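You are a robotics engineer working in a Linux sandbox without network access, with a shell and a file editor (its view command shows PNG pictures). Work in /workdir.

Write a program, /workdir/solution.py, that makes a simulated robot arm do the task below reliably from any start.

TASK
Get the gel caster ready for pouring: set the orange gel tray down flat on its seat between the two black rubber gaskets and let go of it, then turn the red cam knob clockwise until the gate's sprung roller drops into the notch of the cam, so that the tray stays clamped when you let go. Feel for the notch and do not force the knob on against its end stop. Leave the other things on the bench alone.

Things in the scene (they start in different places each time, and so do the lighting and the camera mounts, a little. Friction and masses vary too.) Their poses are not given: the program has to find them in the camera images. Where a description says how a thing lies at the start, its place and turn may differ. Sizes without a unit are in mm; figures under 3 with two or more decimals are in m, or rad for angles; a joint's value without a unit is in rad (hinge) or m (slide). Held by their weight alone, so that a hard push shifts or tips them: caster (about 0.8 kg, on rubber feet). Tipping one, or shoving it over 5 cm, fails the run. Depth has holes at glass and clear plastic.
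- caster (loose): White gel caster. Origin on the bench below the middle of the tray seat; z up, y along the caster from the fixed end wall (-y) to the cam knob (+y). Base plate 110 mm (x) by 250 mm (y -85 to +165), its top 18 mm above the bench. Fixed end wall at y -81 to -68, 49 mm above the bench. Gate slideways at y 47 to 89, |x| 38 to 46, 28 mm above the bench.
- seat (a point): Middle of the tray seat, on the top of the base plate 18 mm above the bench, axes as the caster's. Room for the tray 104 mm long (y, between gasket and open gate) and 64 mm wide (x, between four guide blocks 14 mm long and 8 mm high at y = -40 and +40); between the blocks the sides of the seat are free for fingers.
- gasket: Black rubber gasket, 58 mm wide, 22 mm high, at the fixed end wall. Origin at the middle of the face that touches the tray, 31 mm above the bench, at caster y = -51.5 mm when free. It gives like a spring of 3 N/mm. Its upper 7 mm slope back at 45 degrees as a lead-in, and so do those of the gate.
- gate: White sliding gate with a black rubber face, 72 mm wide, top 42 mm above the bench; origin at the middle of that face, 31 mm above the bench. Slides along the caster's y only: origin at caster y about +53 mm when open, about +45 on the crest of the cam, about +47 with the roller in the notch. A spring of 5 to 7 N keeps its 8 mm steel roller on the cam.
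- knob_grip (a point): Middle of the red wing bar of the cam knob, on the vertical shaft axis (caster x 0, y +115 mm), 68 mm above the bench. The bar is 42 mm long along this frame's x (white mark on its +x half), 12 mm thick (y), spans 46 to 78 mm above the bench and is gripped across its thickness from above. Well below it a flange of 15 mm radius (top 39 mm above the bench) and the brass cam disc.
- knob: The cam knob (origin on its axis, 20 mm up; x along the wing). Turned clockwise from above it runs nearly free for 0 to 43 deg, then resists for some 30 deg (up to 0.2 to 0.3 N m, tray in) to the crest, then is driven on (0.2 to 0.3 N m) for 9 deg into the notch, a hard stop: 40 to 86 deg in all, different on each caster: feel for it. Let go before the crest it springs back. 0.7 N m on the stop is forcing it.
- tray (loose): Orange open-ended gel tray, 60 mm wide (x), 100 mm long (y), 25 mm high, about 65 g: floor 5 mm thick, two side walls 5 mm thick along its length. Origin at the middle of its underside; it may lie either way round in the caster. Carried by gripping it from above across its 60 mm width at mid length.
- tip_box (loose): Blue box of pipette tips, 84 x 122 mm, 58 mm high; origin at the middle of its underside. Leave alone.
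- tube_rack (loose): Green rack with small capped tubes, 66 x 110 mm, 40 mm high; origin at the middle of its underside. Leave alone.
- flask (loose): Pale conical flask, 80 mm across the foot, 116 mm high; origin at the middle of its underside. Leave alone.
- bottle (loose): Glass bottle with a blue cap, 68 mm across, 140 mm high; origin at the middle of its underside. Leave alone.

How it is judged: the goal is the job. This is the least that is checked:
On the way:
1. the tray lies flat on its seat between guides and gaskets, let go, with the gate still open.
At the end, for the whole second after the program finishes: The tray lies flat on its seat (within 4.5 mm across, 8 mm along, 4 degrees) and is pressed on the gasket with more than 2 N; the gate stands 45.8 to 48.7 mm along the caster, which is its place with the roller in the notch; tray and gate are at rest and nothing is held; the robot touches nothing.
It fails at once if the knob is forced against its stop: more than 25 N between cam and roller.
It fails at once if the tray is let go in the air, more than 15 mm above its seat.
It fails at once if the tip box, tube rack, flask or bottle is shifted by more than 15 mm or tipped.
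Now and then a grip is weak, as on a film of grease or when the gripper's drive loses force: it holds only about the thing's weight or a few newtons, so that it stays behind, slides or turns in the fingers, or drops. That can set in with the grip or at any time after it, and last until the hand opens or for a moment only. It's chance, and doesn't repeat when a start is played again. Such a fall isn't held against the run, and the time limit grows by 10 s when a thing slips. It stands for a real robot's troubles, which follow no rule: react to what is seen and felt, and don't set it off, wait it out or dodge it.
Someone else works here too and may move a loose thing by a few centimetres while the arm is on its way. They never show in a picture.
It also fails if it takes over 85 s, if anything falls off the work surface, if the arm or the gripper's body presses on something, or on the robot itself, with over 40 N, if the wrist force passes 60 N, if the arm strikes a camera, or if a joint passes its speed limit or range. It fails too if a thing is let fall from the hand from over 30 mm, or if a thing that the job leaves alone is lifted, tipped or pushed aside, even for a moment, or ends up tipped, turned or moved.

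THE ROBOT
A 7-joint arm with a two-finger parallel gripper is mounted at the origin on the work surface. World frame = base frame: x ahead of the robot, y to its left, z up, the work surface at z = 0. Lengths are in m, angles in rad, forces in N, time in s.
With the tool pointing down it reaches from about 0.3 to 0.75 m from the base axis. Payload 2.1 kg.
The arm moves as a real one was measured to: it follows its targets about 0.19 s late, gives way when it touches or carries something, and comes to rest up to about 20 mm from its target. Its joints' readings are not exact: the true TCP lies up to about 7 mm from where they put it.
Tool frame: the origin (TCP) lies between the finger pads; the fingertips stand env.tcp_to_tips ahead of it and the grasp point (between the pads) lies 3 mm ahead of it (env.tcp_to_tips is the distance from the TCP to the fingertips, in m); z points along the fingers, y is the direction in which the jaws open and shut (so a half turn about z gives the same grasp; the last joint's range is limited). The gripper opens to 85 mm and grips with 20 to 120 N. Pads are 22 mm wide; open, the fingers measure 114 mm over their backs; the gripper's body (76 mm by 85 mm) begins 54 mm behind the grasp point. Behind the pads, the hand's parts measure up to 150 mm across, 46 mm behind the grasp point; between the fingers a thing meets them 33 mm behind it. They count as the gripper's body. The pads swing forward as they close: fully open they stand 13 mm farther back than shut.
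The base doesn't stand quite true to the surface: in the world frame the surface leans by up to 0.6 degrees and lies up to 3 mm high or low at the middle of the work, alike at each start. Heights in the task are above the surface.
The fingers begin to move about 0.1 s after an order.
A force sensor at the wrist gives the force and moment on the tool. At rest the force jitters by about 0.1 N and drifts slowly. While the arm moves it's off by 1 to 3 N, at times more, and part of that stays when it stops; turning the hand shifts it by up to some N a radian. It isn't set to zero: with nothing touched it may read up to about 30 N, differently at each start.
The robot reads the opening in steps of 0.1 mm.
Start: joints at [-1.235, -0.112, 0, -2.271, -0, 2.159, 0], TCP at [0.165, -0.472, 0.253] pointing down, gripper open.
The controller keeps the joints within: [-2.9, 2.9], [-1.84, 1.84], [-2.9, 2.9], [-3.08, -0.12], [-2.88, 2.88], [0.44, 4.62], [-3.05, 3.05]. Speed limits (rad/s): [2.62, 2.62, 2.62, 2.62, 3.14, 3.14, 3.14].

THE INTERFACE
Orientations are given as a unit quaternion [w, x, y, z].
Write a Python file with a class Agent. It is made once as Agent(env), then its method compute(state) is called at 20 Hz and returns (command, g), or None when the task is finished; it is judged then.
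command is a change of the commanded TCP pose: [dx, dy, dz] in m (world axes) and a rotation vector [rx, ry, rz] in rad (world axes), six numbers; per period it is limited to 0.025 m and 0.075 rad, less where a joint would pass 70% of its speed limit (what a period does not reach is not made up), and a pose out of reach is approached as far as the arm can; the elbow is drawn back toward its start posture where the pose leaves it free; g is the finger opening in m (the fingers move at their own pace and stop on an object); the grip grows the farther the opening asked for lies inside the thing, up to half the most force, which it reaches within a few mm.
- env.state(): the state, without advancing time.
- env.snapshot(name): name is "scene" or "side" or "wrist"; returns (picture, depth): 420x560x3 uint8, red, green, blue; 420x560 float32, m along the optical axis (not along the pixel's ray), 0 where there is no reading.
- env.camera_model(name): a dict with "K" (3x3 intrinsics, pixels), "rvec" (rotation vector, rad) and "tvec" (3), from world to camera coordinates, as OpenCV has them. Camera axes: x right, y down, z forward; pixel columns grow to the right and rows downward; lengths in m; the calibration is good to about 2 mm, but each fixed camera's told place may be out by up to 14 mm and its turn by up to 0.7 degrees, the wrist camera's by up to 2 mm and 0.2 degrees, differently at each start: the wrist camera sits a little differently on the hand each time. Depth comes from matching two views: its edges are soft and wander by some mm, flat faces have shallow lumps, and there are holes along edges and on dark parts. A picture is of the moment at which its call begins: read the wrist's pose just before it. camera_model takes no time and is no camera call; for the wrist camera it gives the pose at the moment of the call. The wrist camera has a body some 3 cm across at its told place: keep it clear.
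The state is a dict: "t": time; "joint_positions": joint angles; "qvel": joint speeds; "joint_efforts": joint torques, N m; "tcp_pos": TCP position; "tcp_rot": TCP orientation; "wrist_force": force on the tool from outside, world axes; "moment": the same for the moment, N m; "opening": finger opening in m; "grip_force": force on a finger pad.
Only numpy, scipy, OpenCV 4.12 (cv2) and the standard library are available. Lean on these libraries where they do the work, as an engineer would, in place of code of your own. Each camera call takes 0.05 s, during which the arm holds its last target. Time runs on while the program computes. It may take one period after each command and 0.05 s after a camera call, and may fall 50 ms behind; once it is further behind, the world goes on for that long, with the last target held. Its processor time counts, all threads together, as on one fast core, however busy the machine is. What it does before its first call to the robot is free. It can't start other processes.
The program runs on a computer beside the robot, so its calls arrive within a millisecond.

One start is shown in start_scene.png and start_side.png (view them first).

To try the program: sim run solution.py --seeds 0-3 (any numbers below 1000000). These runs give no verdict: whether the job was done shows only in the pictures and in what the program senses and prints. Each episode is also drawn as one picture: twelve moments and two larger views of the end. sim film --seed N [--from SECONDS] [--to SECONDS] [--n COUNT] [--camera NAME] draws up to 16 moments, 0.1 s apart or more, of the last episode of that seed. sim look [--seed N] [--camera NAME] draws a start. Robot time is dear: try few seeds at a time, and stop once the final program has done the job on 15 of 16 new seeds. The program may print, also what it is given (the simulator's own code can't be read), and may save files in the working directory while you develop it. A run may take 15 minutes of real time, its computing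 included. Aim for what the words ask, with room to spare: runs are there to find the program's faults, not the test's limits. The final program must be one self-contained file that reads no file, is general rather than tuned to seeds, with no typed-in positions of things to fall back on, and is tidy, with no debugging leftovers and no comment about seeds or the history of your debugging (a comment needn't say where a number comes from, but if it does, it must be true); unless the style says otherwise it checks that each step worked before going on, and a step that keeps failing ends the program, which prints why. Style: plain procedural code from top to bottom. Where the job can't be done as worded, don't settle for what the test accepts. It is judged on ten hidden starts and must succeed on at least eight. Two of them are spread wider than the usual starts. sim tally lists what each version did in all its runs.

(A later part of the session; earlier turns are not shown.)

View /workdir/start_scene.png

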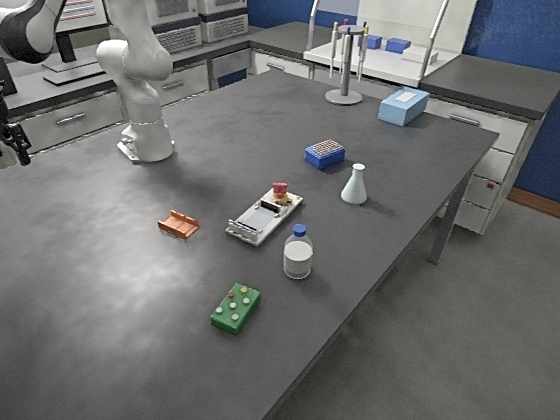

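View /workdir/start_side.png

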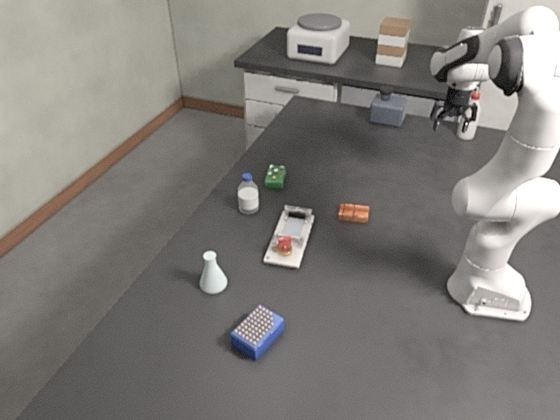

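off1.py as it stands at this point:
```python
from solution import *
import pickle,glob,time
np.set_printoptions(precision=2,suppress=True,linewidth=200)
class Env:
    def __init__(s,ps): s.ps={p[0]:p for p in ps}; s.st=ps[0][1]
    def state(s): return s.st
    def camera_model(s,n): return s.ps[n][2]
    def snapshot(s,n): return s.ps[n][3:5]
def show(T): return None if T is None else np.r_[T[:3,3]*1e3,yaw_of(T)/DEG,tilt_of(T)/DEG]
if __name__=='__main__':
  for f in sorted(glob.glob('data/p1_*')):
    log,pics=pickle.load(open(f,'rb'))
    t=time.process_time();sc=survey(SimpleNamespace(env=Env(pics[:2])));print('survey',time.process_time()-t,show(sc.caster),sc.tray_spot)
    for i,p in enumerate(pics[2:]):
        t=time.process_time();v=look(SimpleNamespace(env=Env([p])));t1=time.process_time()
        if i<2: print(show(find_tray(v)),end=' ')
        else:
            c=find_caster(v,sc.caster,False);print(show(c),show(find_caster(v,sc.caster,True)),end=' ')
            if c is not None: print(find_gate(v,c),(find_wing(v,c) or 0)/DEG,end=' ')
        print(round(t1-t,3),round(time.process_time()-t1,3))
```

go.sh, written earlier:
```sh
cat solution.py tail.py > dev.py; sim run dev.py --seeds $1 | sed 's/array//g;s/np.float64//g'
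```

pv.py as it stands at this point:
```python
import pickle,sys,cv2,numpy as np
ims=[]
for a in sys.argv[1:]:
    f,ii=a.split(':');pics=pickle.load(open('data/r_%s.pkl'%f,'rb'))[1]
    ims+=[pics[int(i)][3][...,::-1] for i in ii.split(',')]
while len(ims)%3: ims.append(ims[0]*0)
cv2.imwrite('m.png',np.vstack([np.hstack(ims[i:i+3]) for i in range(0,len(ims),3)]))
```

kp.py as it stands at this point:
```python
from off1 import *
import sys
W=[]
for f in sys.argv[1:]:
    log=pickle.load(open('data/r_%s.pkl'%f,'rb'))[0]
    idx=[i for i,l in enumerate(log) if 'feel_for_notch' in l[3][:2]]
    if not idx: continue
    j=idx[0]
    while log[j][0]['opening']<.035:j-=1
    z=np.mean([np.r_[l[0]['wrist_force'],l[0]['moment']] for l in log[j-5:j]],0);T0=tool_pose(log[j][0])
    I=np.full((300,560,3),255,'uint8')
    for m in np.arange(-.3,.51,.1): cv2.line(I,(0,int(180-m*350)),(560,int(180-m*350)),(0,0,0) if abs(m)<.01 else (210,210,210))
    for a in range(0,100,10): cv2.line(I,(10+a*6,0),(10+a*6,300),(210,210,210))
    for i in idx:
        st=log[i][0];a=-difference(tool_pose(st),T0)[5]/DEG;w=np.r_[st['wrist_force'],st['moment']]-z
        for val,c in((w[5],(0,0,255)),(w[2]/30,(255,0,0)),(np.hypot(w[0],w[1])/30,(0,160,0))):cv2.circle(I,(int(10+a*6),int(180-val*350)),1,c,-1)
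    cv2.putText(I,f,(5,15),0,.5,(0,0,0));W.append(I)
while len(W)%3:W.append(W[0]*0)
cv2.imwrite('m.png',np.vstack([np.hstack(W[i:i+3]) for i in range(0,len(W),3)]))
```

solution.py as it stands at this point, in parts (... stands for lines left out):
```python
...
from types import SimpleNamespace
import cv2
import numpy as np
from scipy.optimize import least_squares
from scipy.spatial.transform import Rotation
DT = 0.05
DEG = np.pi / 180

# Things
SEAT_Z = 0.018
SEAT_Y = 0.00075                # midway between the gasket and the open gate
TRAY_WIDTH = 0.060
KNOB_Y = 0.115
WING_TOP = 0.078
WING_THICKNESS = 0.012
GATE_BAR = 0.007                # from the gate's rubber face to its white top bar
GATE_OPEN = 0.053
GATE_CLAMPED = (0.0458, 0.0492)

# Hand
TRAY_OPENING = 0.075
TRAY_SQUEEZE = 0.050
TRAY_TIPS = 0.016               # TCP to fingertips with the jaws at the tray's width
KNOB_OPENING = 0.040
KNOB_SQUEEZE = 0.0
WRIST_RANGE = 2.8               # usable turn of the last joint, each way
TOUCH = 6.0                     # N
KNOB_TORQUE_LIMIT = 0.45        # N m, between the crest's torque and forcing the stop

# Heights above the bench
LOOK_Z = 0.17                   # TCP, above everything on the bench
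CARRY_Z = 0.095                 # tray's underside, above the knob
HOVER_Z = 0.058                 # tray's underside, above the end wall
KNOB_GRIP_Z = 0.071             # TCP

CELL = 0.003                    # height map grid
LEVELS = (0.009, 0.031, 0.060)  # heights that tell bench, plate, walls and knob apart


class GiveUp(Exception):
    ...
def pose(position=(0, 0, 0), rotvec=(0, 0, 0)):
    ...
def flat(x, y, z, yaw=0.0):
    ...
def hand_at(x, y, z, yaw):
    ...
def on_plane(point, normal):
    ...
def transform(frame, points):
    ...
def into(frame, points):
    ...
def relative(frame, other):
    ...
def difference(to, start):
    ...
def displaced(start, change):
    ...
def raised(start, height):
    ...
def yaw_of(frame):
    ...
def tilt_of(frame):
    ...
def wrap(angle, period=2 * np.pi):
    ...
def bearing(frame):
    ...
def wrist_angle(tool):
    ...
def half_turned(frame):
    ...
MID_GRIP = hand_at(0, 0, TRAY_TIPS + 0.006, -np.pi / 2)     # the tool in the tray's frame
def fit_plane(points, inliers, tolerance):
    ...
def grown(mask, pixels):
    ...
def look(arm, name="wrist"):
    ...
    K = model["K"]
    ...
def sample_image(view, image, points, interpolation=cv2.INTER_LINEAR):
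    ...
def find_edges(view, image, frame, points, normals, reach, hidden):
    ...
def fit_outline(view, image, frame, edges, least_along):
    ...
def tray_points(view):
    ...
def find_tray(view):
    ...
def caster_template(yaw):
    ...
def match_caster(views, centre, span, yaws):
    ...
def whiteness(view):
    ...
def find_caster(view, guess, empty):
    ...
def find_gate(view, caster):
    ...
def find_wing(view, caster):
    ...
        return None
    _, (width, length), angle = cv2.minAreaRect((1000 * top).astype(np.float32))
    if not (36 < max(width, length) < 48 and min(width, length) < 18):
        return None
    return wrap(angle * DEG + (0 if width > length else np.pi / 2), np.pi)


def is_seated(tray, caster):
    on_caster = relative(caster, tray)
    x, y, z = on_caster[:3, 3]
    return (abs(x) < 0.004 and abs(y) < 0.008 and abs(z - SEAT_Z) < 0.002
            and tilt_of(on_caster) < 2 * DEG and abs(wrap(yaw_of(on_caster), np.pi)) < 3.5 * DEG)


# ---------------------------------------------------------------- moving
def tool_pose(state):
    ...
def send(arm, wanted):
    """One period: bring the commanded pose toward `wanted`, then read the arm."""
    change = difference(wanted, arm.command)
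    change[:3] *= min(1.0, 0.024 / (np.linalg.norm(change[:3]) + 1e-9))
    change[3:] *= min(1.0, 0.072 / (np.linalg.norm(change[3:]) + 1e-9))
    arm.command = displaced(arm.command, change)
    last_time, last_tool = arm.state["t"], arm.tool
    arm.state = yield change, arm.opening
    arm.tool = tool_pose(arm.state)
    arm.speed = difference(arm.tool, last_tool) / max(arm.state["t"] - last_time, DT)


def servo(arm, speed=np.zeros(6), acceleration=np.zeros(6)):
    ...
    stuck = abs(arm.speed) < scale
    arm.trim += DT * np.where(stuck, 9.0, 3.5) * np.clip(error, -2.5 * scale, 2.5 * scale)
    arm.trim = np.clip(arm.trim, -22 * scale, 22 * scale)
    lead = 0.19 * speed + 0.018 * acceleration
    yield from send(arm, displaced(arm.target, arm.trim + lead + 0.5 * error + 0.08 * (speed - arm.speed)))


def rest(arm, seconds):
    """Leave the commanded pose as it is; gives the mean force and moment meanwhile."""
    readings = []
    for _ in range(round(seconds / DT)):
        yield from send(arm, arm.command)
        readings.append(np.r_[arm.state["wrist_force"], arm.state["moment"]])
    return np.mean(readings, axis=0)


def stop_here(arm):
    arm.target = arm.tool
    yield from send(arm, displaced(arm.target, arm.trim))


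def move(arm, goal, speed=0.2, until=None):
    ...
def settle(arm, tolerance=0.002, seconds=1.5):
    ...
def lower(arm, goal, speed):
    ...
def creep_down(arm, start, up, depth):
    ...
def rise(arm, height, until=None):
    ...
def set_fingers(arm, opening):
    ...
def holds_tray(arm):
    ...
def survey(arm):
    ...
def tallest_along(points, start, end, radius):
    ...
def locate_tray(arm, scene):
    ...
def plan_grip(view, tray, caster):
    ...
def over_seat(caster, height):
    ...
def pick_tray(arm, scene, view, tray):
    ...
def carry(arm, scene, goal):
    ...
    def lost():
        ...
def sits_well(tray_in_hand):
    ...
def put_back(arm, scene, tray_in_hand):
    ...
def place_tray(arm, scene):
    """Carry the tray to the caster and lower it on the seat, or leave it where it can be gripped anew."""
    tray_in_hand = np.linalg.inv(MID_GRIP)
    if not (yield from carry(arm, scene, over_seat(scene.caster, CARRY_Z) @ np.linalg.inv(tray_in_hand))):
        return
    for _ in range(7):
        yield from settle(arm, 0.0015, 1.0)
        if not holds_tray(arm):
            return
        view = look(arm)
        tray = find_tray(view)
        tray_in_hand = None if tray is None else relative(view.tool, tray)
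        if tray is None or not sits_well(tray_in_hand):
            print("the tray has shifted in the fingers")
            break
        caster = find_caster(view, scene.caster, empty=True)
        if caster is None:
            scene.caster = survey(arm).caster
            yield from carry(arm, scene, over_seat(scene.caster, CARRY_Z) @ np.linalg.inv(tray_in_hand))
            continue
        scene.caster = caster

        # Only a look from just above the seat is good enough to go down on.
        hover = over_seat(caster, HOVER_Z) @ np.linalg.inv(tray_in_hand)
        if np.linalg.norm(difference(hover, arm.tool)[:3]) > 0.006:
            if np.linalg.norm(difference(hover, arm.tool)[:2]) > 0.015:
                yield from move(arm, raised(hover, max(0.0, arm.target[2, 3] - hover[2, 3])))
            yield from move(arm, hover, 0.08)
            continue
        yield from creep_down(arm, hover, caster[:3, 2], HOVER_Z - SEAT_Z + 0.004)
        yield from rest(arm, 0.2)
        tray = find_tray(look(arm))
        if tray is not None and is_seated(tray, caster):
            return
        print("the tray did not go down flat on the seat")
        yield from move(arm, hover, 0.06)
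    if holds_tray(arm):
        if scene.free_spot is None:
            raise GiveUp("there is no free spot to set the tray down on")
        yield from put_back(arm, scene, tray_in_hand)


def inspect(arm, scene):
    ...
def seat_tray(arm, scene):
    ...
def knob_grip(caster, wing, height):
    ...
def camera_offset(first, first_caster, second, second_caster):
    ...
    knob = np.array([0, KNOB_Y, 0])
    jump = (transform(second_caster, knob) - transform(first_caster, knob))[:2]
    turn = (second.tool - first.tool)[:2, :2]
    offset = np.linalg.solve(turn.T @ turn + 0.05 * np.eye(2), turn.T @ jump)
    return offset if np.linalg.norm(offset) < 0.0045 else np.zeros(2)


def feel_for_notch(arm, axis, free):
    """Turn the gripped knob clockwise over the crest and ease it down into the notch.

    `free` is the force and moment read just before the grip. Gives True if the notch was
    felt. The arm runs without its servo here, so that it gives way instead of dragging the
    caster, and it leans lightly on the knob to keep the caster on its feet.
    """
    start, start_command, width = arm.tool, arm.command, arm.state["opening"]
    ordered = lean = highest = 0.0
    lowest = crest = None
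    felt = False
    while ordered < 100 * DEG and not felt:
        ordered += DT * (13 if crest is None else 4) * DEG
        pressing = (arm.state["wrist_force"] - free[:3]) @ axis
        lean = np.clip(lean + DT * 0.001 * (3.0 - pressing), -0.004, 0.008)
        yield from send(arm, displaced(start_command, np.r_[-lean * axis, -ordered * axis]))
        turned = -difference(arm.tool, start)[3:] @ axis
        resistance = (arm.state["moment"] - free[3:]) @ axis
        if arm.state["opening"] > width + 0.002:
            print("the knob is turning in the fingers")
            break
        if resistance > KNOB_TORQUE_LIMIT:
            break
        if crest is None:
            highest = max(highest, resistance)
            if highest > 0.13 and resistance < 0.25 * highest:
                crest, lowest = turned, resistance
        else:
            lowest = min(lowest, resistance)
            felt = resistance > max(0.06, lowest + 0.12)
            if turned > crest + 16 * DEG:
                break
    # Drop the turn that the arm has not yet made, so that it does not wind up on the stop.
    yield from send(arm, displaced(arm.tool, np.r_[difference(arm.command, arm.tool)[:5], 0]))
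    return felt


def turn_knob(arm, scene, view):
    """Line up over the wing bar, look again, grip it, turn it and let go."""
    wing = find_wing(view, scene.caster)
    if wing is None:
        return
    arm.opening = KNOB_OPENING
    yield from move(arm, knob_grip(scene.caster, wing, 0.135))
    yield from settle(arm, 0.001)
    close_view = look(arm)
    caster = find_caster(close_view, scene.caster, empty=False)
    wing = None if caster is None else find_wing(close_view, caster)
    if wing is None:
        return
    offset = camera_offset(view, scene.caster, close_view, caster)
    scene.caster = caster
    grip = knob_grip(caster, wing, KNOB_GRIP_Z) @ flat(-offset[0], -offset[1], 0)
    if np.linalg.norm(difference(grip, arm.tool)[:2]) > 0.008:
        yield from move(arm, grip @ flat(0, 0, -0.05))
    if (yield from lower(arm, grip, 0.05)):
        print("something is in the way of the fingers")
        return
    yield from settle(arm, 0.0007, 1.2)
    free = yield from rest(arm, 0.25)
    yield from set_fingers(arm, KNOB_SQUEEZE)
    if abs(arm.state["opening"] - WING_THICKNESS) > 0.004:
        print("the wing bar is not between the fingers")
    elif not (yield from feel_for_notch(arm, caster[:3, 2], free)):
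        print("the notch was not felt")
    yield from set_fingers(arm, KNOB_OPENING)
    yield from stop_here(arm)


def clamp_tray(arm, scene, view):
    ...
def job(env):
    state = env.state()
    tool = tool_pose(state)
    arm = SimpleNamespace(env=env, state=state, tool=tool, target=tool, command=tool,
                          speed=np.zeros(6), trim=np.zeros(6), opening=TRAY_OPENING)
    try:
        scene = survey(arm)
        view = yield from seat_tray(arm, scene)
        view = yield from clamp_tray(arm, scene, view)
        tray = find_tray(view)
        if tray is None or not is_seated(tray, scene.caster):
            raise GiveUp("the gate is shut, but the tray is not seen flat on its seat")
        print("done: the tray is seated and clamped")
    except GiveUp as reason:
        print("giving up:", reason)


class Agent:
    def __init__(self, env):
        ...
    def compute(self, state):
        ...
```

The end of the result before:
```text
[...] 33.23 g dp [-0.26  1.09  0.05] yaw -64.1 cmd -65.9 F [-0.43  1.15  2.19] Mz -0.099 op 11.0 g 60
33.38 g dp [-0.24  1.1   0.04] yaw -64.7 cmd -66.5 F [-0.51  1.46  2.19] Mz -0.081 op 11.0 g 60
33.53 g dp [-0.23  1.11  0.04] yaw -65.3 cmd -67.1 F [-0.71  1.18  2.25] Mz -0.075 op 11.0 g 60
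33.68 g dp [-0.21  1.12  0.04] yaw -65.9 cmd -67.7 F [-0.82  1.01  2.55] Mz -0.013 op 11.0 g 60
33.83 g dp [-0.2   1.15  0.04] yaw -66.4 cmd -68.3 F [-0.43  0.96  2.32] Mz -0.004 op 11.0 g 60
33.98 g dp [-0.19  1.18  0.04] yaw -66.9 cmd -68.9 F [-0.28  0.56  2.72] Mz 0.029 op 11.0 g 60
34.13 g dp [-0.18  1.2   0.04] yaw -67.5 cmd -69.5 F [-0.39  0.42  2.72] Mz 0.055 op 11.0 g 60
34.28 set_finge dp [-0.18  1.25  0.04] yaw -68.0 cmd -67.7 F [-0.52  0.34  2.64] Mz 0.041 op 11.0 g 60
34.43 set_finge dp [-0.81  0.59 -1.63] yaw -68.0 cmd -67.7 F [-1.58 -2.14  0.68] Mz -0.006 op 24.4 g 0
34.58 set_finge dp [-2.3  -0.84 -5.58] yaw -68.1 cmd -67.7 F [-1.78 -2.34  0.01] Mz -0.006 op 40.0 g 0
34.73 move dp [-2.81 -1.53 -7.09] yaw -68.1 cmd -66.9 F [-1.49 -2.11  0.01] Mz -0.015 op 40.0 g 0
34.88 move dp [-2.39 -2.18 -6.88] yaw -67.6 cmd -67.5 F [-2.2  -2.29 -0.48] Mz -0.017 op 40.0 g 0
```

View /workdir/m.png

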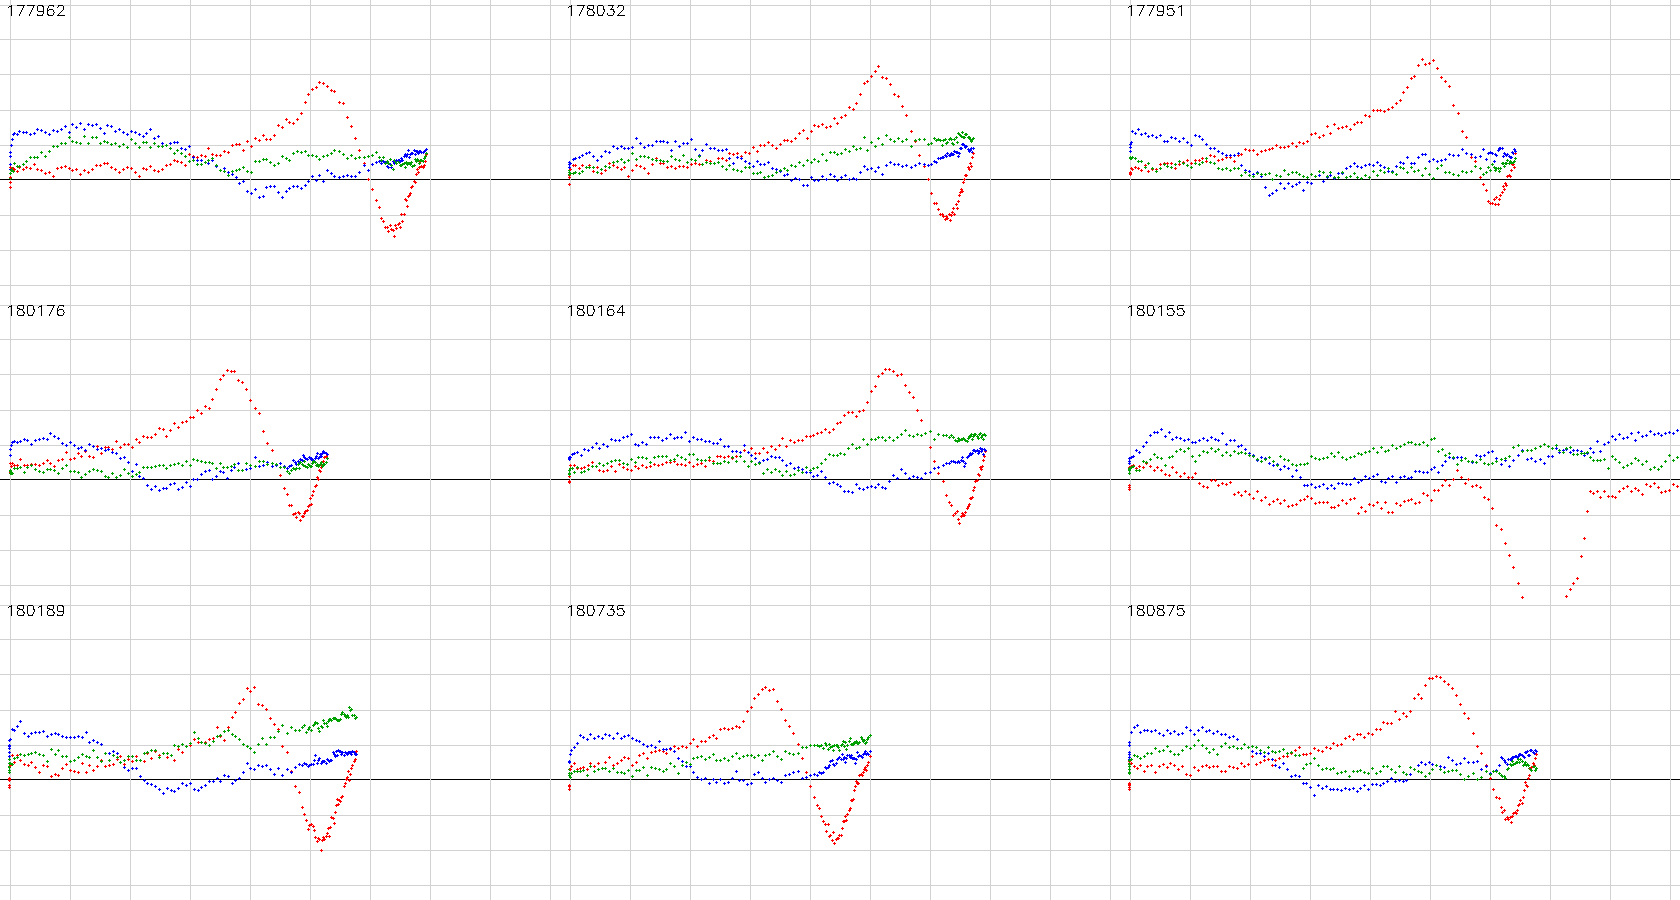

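```bash
cd /workdir; cat > kq.py <<'E'
from off1 import *
import sys
W=[]
for f in sys.argv[1:]:
    log=pickle.load(open('data/r_%s.pkl'%f,'rb'))[0]
    I=np.full((330,1600,3),255,'uint8');s0=log[0][0];k=1600/log[-1][0]['t']
    for m in np.arange(-.6,.61,.1): cv2.line(I,(0,int(165-m*260)),(1600,int(165-m*260)),(0,0,0) if abs(m)<.01 else (210,210,210))
    for l in log:
        st=l[0]
        for val,c in((st['moment'][2]-s0['moment'][2],(0,0,255)),(st['joint_efforts'][6],(255,0,0)),(st['joint_positions'][6]/4,(0,160,0))):cv2.circle(I,(int(st['t']*k),int(165-val*260)),1,c,-1)
    cv2.putText(I,f,(5,15),0,.5,(0,0,0));W.append(I)
cv2.imwrite('m.png',np.vstack(W))
E
python3 kq.py 180155 180189 180875 177951
```

View /workdir/m.png

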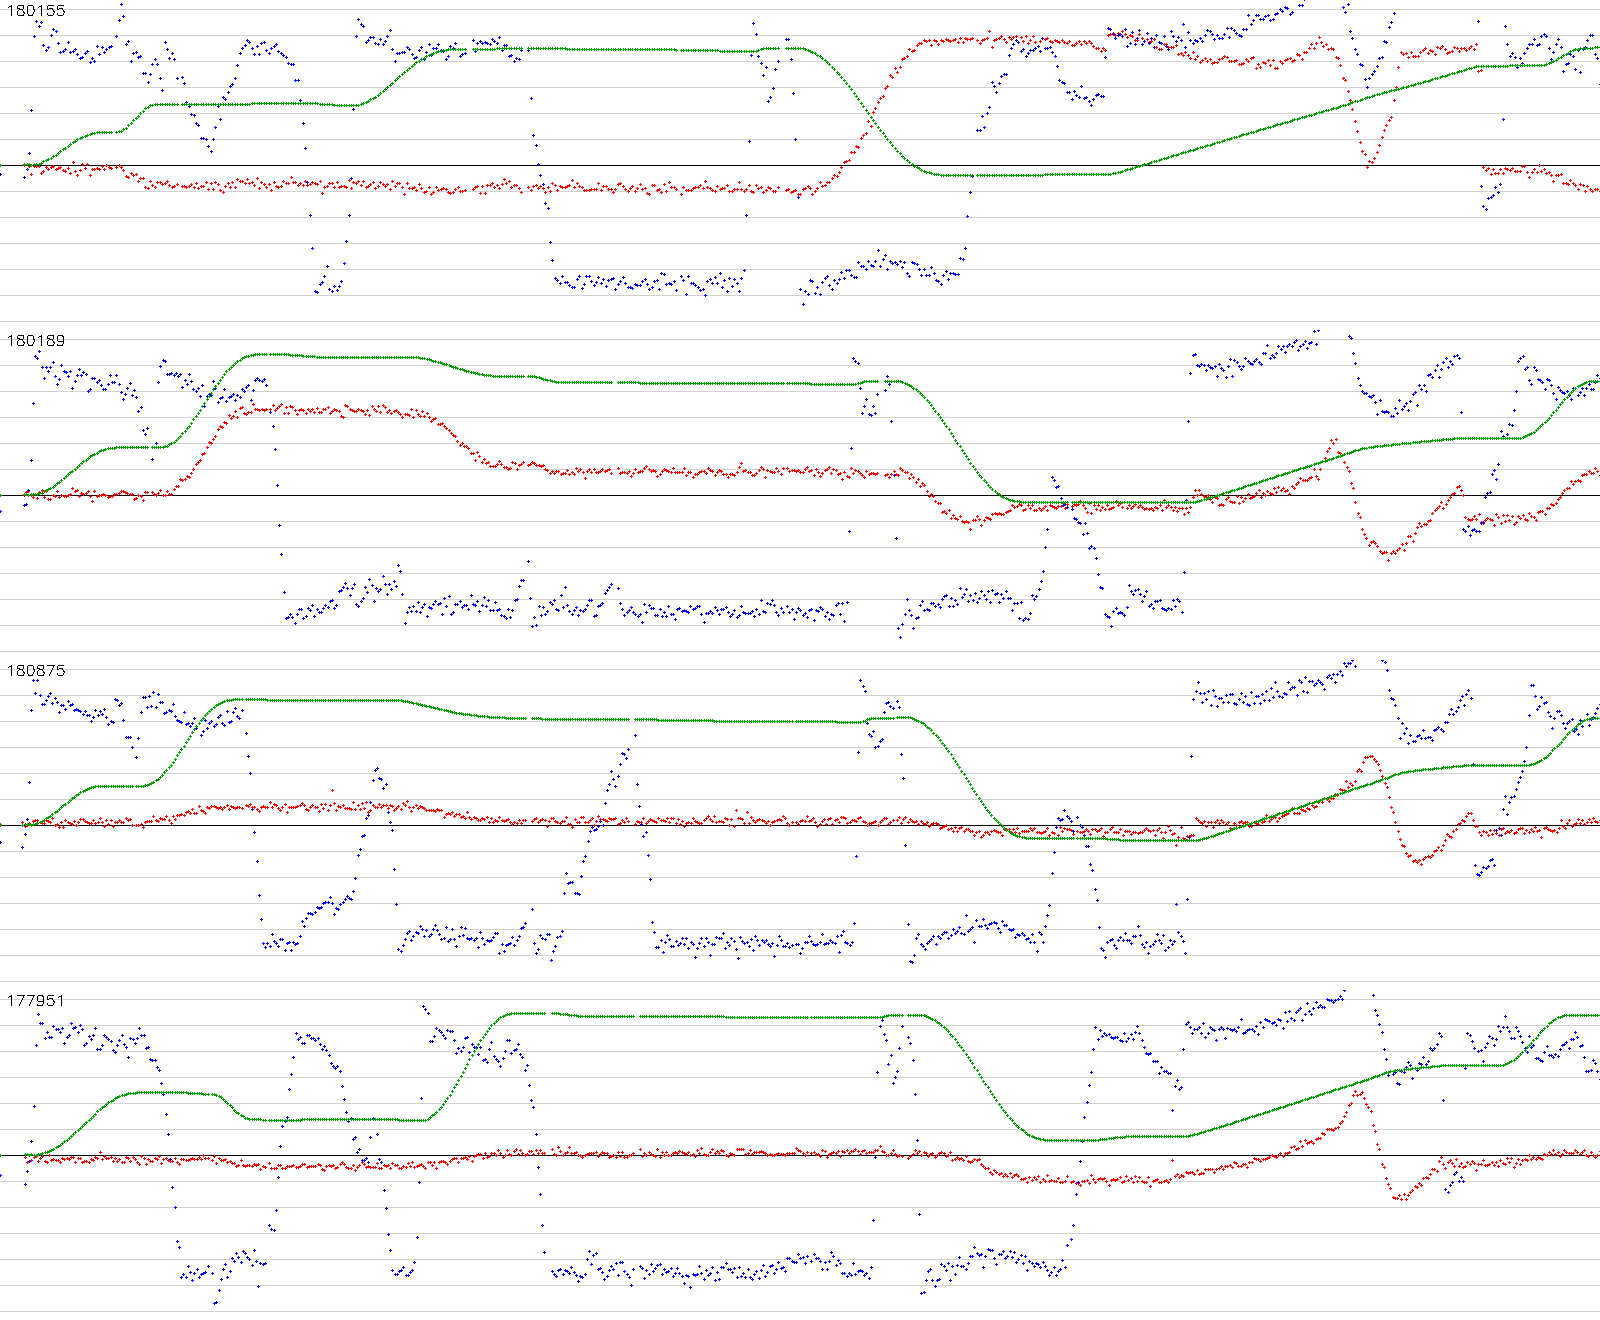

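```bash
cd /workdir; cat > kp.py <<'E'
from off1 import *
import sys
W=[]
for f in sys.argv[1:]:
    log=pickle.load(open('data/r_%s.pkl'%f,'rb'))[0]
    idx=[i for i,l in enumerate(log) if 'feel_for_notch' in l[3][:2]]
    if not idx: continue
    idx=[i for k,i in enumerate(idx) if i==idx[0]+k]
    j=idx[0]
    while log[j][0]['opening']<.035:j-=1
    wr=lambda st:np.r_[st['wrist_force'],st['moment']]
    z=np.mean([wr(l[0]) for l in log[j-5:j]],0);T0=tool_pose(log[j][0])
    ang=lambda st:-wrap(yaw_of(tool_pose(st))-yaw_of(T0))/DEG
    k=j
    while k>0 and ang(log[k][0])<100:k-=1
    A=np.array([ang(l[0]) for l in log[k:j]]);Z=np.array([wr(l[0]) for l in log[k:j]]);m=A>.3
    A=np.r_[A[m],[0]*5];Z=np.vstack([Z[m],[z]*5])
    c=np.polyfit(A,Z,3);zero=lambda a:z+np.array([a**3,a*a,a,0])@c
    I=np.full((300,560,3),255,'uint8')
    for m in np.arange(-.3,.51,.1): cv2.line(I,(0,int(180-m*350)),(560,int(180-m*350)),(0,0,0) if abs(m)<.01 else (210,210,210))
    for a in range(0,100,10): cv2.line(I,(10+a*6,0),(10+a*6,300),(210,210,210))
    for i in idx:
        st=log[i][0];a=ang(st);w=wr(st)-zero(a)
        for val,cc in((w[5],(0,0,255)),(w[2]/30,(255,0,0)),(np.hypot(w[0],w[1])/30,(0,160,0)),(st['joint_efforts'][6]-.47,(0,0,0))):cv2.circle(I,(int(10+a*6),int(180-val*350)),1,cc,-1)
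    aft=[l[0] for l in log[idx[-1]+6:idx[-1]+10]];print(f,'after',np.mean([wr(s)-zero(ang(s)) for s in aft],0),'fit rms',np.std(Z-np.vander(A,4)@c,0))
    cv2.putText(I,f,(5,15),0,.5,(0,0,0));W.append(I)
while len(W)%3:W.append(W[0]*0)
cv2.imwrite('m.png',np.vstack([np.hstack(W[i:i+3]) for i in range(0,len(W),3)]))
E
python3 kp.py 177962 178032 177951 180176 180164 180155 180189 180735 180875
```

View /workdir/m.png

```text
177962 after [ 0.27  0.29  0.05  0.02 -0.   -0.  ] fit rms [0.31 0.29 0.36 0.01 0.01 0.01]
178032 after [-0.53 -0.4  -0.1   0.01  0.01 -0.01] fit rms [0.42 0.33 0.37 0.01 0.01 0.01]
177951 after [-0.54 -0.44  0.12  0.02  0.01 -0.  ] fit rms [0.35 0.42 0.39 0.01 0.01 0.01]
180176 after [ 0.44 -0.14  0.09  0.02  0.01  0.  ] fit rms [0.35 0.44 0.38 0.01 0.01 0.01]
180164 after [ 0.52 -0.08 -0.33  0.02 -0.01 -0.  ] fit rms [0.38 0.34 0.37 0.01 0.01 0.01]
180155 after [-0.08  0.54 -0.52  0.04  0.01  0.01] fit rms [0.41 0.4  0.43 0.02 0.02 0.01]
180189 after [ 0.08 -0.22 -0.07  0.03 -0.    0.01] fit rms [0.37 0.4  0.34 0.01 0.01 0.01]
180735 after [-0.44  0.07 -0.13  0.04  0.02 -0.  ] fit rms [0.48 0.33 0.42 0.01 0.01 0.01]
180875 after [ 0.52  0.2   0.32  0.03  0.01 -0.01] fit rms [0.31 0.35 0.32 0.01 0.01 0.01]
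```

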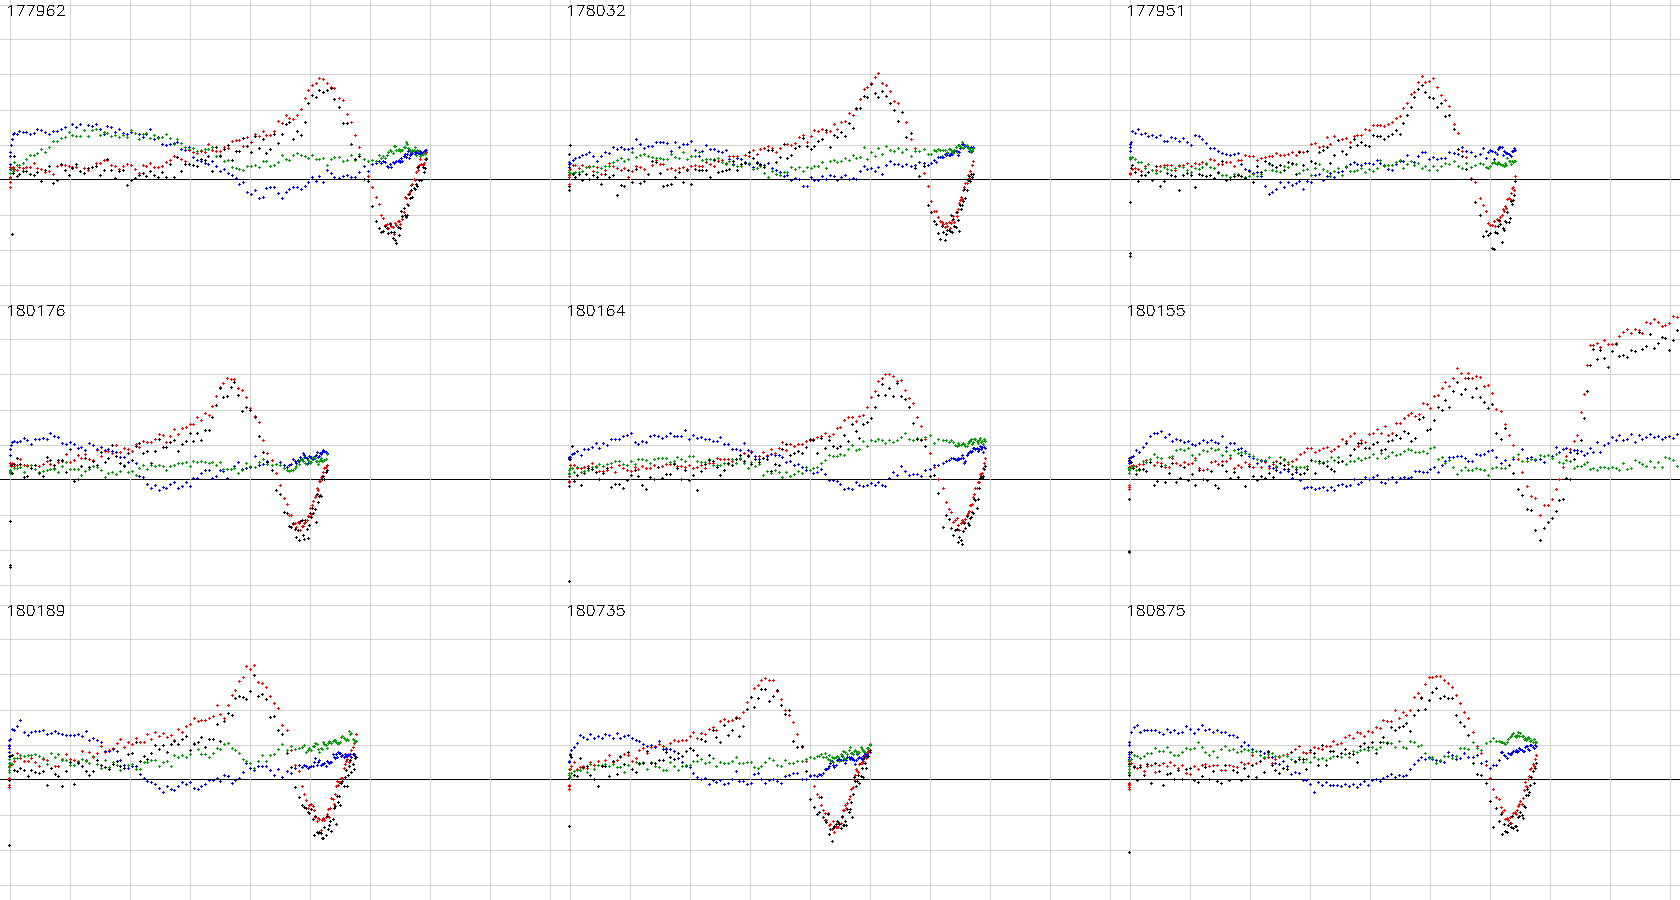

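```bash
cd /workdir; cat > e3.py <<'E'
exec(open('ed.py').read())
rep("""    arm.speed = difference(arm.tool, last_tool) / max(arm.state["t"] - last_time, DT)
""","""    arm.speed = difference(arm.tool, last_tool) / max(arm.state["t"] - last_time, DT)
    arm.readings.append(np.r_[yaw_of(arm.tool), arm.state["wrist_force"], arm.state["moment"]])
""")
between("def rest(","def stop_here",'''def rest(arm, seconds):
    """Leave the commanded pose as it is."""
    for _ in range(round(seconds / DT)):
        yield from send(arm, arm.command)


''')
rep("opening=TRAY_OPENING)","opening=TRAY_OPENING, readings=[])")
rep("KNOB_GRIP_Z = 0.071","KNOB_GRIP_Z = 0.073")
rep("""def is_seated(tray, caster):
""",'''def is_seated(tray, caster):
    """Height and tilt decide it. The gate hides the tray's end, so its place along the seat is rough."""
''')
rep("abs(y) < 0.008 and","abs(y) < 0.011 and")
between("def feel_for_notch","def turn_knob",'''def sensor_zero(readings):
    """What the wrist sensor reads with an empty hand, as a function of the clockwise turn from here.

    Its zero shifts with the hand's yaw by as much as the knob's torque, so the shift is
    taken from the readings of the turn that the hand has just made in the air.
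    """
    readings = np.array(readings)
    turns, wrenches = wrap(readings[-1, 0] - readings[:, 0]), readings[:, 1:]
    in_range = abs(turns) < KNOB_TRAVEL + 10 * DEG
    shift = np.polyfit(turns[in_range], wrenches[in_range], 3)[:3]
    here = wrenches[-6:].mean(axis=0)
    return lambda turn: here + np.array([turn ** 3, turn ** 2, turn]) @ shift


def feel_for_notch(arm, axis, zero):
    """Turn the gripped knob clockwise over the crest and ease it down into the notch.

    Gives True if the notch was felt. The arm runs without its servo here, so that it gives
    way instead of dragging the caster, and it leans on the knob so that the feet hold.
    """
    start, start_command, width = arm.tool, arm.command, arm.state["opening"]
    ordered = lean = highest = 0.0
    lowest = crest = None
    felt = False
    while ordered < KNOB_TRAVEL + 5 * DEG and not felt:
        ordered += DT * (13 if crest is None else 4) * DEG
        yield from send(arm, displaced(start_command, np.r_[-lean * axis, -ordered * axis]))
        sunk, turned = -difference(arm.tool, start).reshape(2, 3) @ axis
        pressing, resistance = (arm.readings[-1][1:] - zero(turned)).reshape(2, 3) @ axis
        lean = np.clip(lean + DT * (0.002 * (KNOB_PRESS - pressing) - 3 * sunk), -0.004, 0.012)
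        if arm.state["opening"] > width + 0.002:
            print("the knob is turning in the fingers")
            break
        if resistance > KNOB_TORQUE_LIMIT:
            break
        if crest is None:
            highest = max(highest, resistance)
            if (highest > 0.14 and resistance < 0.25 * highest) or resistance < -0.09:
                crest, lowest = turned, resistance
        else:
            lowest = min(lowest, resistance)
            felt = resistance > max(0.06, lowest + 0.12)
            if turned > crest + 18 * DEG:
                break
    # Take back the lean, and the part of the turn that the arm has not yet made.
    unmade = difference(arm.command, arm.tool)[3:] @ axis
    yield from send(arm, displaced(arm.command, np.r_[lean * axis, -unmade * axis]))
    yield from rest(arm, 0.1)
    return felt


''')
rep("""    yield from move(arm, knob_grip(scene.caster, wing, 0.135))
""","""    above = knob_grip(scene.caster, wing, 0.135)
    fully_turned = above @ flat(0, 0, 0, KNOB_TRAVEL)
    if wrist_angle(arm.target) < wrist_angle(fully_turned):
        yield from move(arm, fully_turned)
    arm.readings.clear()
    yield from move(arm, above)
""")
rep("""    free = yield from rest(arm, 0.25)
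""","""    yield from rest(arm, 0.2)
    zero = sensor_zero(arm.readings)
""")
rep("caster[:3, 2], free)","caster[:3, 2], zero)")
rep("WING_TOP = 0.078\n","KNOB_TRAVEL = 92 * DEG          # a little more than any caster needs\nWING_TOP = 0.078\n")
rep("KNOB_TORQUE_LIMIT =","KNOB_PRESS = 6.0                # N\nKNOB_TORQUE_LIMIT =")
save()
E
python3 e3.py
cat > brief.sh <<'E'
grep -v -e find_wing -e 'set_fingers (75' -e 'set_fingers (40' -e drawn -e 'lower (False' -e printed -e camera_offset -e 'set_fingers (11' -e 'set_fingers (58' | sed 's/(forces smoothed.*limit)//' | awk '/find_tray/{if($0!~/None/)next}1' | cut -c1-170
E
sh go.sh 5,9-15 2>&1 | tee last.txt | sh brief.sh;  python3 kp.py $(grep -o 'r_[0-9]*' last.txt | cut -c3-)
```

View /workdir/m.png

```text
seed 5: ran (34.68 s, 0.62 s of it while the program computed)
  peaks : {'wrist_N': 10.77, 'joint_speed': 0.34}
      9.2 #4 find_caster [487.6  -0.6   0.6  -8.2   0.5]
     10.4 #5 find_caster [487.7   0.1   0.4  -8.2   0.5]
     14.1 #6 is_seated (np.True_, ([ 1.1, -0.2, 18.1,  0. ,  0.1]))
     16.3 #7 find_caster [488.1  -0.9   1.1  -8.1   0.5]
     16.3 #7 is_seated (np.True_, ([ 0.5, -0.1, 18.3, -0.4,  0.1]))
     20.7 #8 find_caster [486.3   0.4   1.9  -8.2   0.6]
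     30.2 feel_for_notch True
     33.2 #9 find_caster [488.1  -1.2   1.1  -8.2   0.5]
     33.2 #9 find_gate 47.3
     33.2 #9 is_seated (np.True_, ([ 0.9, -2.3, 18.3, -0. ,  0.2]))
    done: the tray is seated and clamped
    data/r_182752.pkl
seed 9: ran (35.35 s, 0.65 s of it while the program computed)
  peaks : {'wrist_N': 9.61, 'joint_speed': 0.44}; upsets: ['tray was moved 22 mm at 2.4 s']
     11.6 #4 find_caster [593.8  66.2   2.5  11.6   0.5]
     12.9 #5 find_caster [593.8  66.8   2.6  11.6   0.5]
     16.4 #6 is_seated (np.True_, ([ 1.2, -5.1, 18.4, -0. ,  0.2]))
     18.7 #7 find_caster [594.7  66.    2.8  11.8   0.5]
     18.7 #7 is_seated (np.True_, ([ 1. , -0.5, 18.4, -0.3,  0.1]))
     22.7 #8 find_caster [592.9  68.5   3.7  11.5   0.7]
     30.3 feel_for_notch True
     33.9 #9 find_caster [594.5  66.5   2.8  11.8   0.5]
     33.9 #9 find_gate 47.4
     33.9 #9 is_seated (np.True_, ([ 1.2, -2.4, 18.4,  0.1,  0.1]))
    done: the tray is seated and clamped
    data/r_182813.pkl
seed 10: ran (38.53 s, 0.68 s of it while the program computed)
  peaks : {'wrist_N': 8.76, 'joint_speed': 0.45}
     11.9 #4 find_caster [648.1  56.8   1.7 -13.7   0.5]
     14.1 #5 find_caster [648.3  57.2   1.7 -13.7   0.5]
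     17.4 #6 is_seated (np.True_, ([ 0. ,  0.3, 18.4,  0.1,  0. ]))
     19.8 #7 find_caster [648.3  56.1   2.  -13.7   0.6]
     19.8 #7 is_seated (np.True_, ([ 0.5, -0.9, 18.5, -0.1,  0.1]))
     23.7 #8 find_caster [653.1  57.8   3.3 -13.7   0.9]
     33.9 feel_for_notch True
     37.1 #9 find_caster [648.1  56.4   2.  -13.7   0.5]
     37.1 #9 find_gate 46.8
     37.1 #9 is_seated (np.True_, ([ 0.7, -3.3, 18.5,  0.2,  0.1]))
    done: the tray is seated and clamped
    data/r_182821.pkl
seed 11: ran (34.78 s, 0.62 s of it while the program computed)
  peaks : {'wrist_N': 9.91, 'joint_speed': 0.36}
     10.1 #4 find_caster [605.2  -4.5   2.9 -18.8   0.7]
     11.2 #5 find_caster [605.4  -3.7   2.8 -19.    0.7]
     15.6 #6 is_seated (np.True_, ([ 0.5,  0.2, 18. ,  0.2,  0.1]))
     17.7 #7 find_caster [606.5  -5.    3.7 -18.4   0.7]
     17.7 #7 is_seated (np.True_, ([ 0.7, -0.9, 18.2, -1. ,  0.1]))
     21.8 #8 find_caster [607.5   0.2   4.3 -18.5   0.7]
     29.8 feel_for_notch True
     33.3 #9 find_caster [606.1  -5.3   3.8 -18.4   0.7]
     33.3 #9 find_gate 47.6
     33.3 #9 is_seated (np.True_, ([ 1. , -2.5, 18.2, -1. ,  0.2]))
    done: the tray is seated and clamped
    data/r_182824.pkl
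seed 12: ran (39.52 s, 0.57 s of it while the program computed)
  peaks : {'wrist_N': 10.41, 'joint_speed': 0.34}
     13.6 #4 find_caster [431.7 115.7   3.  -12.4   0.5]
     14.8 #5 find_caster [431.7 116.5   2.7 -12.3   0.4]
     18.2 #6 is_seated (np.True_, ([ 0.6,  0.3, 18. , -0.1,  0.1]))
     20.3 #7 find_caster [433.  114.6   3.6 -12.4   0.5]
     20.3 #7 is_seated (np.True_, ([-1.2,  0.1, 18.3, -0.2,  0. ]))
     24.1 #8 find_caster [432.  116.    4.5 -12.5   0.8]
     26.6 set_fingers (10.9, 59.5)
     34.2 feel_for_notch True
     38.0 #9 find_caster [433.1 113.4   3.6 -12.7   0.4]
     38.0 #9 find_gate 47.7
     38.0 #9 is_seated (np.True_, ([-0.6, -2.3, 18.3,  0.3,  0.2]))
    done: the tray is seated and clamped
    data/r_183365.pkl
seed 13: ran (37.6 s, 0.55 s of it while the program computed)
  peaks : {'wrist_N': 8.31, 'joint_speed': 0.46}; upsets: ['tray was moved 32 mm at 1.7 s']
     12.0 #4 find_caster [574.2 -64.2   3.   -9.1   0.5]
     14.1 #5 find_caster [574.3 -63.8   2.9  -9.1   0.4]
     18.1 #6 is_seated (np.True_, ([ 0.8, -4.4, 18.3,  0. ,  0.1]))
     20.3 #7 find_caster [575.4 -64.8   3.4  -9.1   0.5]
     20.3 #7 is_seated (np.True_, ([ 0.7, -0.3, 18.4, -0.3,  0. ]))
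     24.4 #8 find_caster [573.5 -61.7   4.2  -9.2   0.6]
     26.9 set_fingers (10.9, 59.2)
     32.5 feel_for_notch True
     36.1 #9 find_caster [575.7 -65.    3.3  -9.3   0.5]
     36.1 #9 find_gate 47.3
     36.1 #9 is_seated (np.True_, ([ 1.1, -2.5, 18.4, -0. ,  0.1]))
    done: the tray is seated and clamped
    data/r_183411.pkl
seed 14: ran (37.33 s, 0.57 s of it while the program computed)
  peaks : {'wrist_N': 8.24, 'joint_speed': 0.33}
     11.8 #4 find_caster [623.8 104.3   3.7  14.8   0.6]
     13.8 #5 find_caster [623.8 105.2   3.7  14.8   0.6]
     17.8 #6 is_seated (np.True_, ([ 0.8,  0.1, 18.2,  0. ,  0.1]))
     19.9 #7 find_caster [625.1 104.2   4.2  14.8   0.6]
     19.9 #7 is_seated (np.True_, ([ 0.7, -0.6, 18.3,  0.1,  0.1]))
     23.9 #8 find_caster [624.1 107.5   5.2  14.8   0.9]
     26.4 set_fingers (10.9, 59.8)
     32.7 feel_for_notch True
     35.9 #9 find_caster [625.3 104.    4.2  14.7   0.5]
     35.9 #9 find_gate 47.7
     35.9 #9 is_seated (np.True_, ([ 1. , -3. , 18.4,  0.2,  0.1]))
    done: the tray is seated and clamped
    data/r_183406.pkl
seed 15: ran (37.81 s, 0.66 s of it while the program computed)
  peaks : {'wrist_N': 9.76, 'joint_speed': 0.35}
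     12.5 #4 find_caster [490.1 -30.4   3.1 -17.8   0.6]
     14.6 #5 find_caster [490.4 -29.6   3.  -17.8   0.5]
     18.0 #6 is_seated (np.True_, ([ 0.8,  2.9, 18.1, -0. ,  0.1]))
     20.1 #7 find_caster [491.3 -31.8   3.9 -17.8   0.6]
     20.1 #7 is_seated (np.True_, ([-0.5, -0.2, 18.3, -0.5,  0. ]))
     23.9 #8 find_caster [493.5 -31.5   4.5 -17.8   0.8]
     26.4 set_fingers (10.9, 59.4)
     33.6 feel_for_notch True
     36.3 #9 find_caster [491.  -33.    3.8 -18.    0.6]
     36.3 #9 find_gate 48.2
     36.3 #9 is_seated (np.True_, ([-0. , -2.2, 18.3,  0.2,  0.1]))
    done: the tray is seated and clamped
    data/r_183441.pkl
8 run
182752 after [ 0.4   0.3   0.25  0.03  0.   -0.01] fit rms [0.41 0.41 0.45 0.02 0.01 0.01]
182813 after [-0.38  0.26  0.06  0.01 -0.   -0.  ] fit rms [0.37 0.46 0.37 0.01 0.01 0.01]
182821 after [ 0.25 -0.26  0.96  0.04  0.03  0.01] fit rms [0.29 0.3  0.4  0.01 0.01 0.01]
182824 after [-0.25  0.2   0.55  0.01  0.   -0.01] fit rms [0.32 0.32 0.36 0.01 0.01 0.01]
183365 after [ 0.59 -0.01 -0.28  0.03  0.05 -0.01] fit rms [0.41 0.43 0.46 0.01 0.01 0.01]
183411 after [-0.19 -0.23  0.12  0.02  0.01  0.  ] fit rms [0.31 0.34 0.34 0.01 0.01 0.01]
183406 after [ 0.13 -0.01 -0.26  0.02  0.02 -0.01] fit rms [0.37 0.35 0.31 0.01 0.01 0.01]
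183441 after [-0.01 -0.13  0.29  0.04  0.02 -0.  ] fit rms [0.45 0.44 0.43 0.01 0.01 0.01]
```

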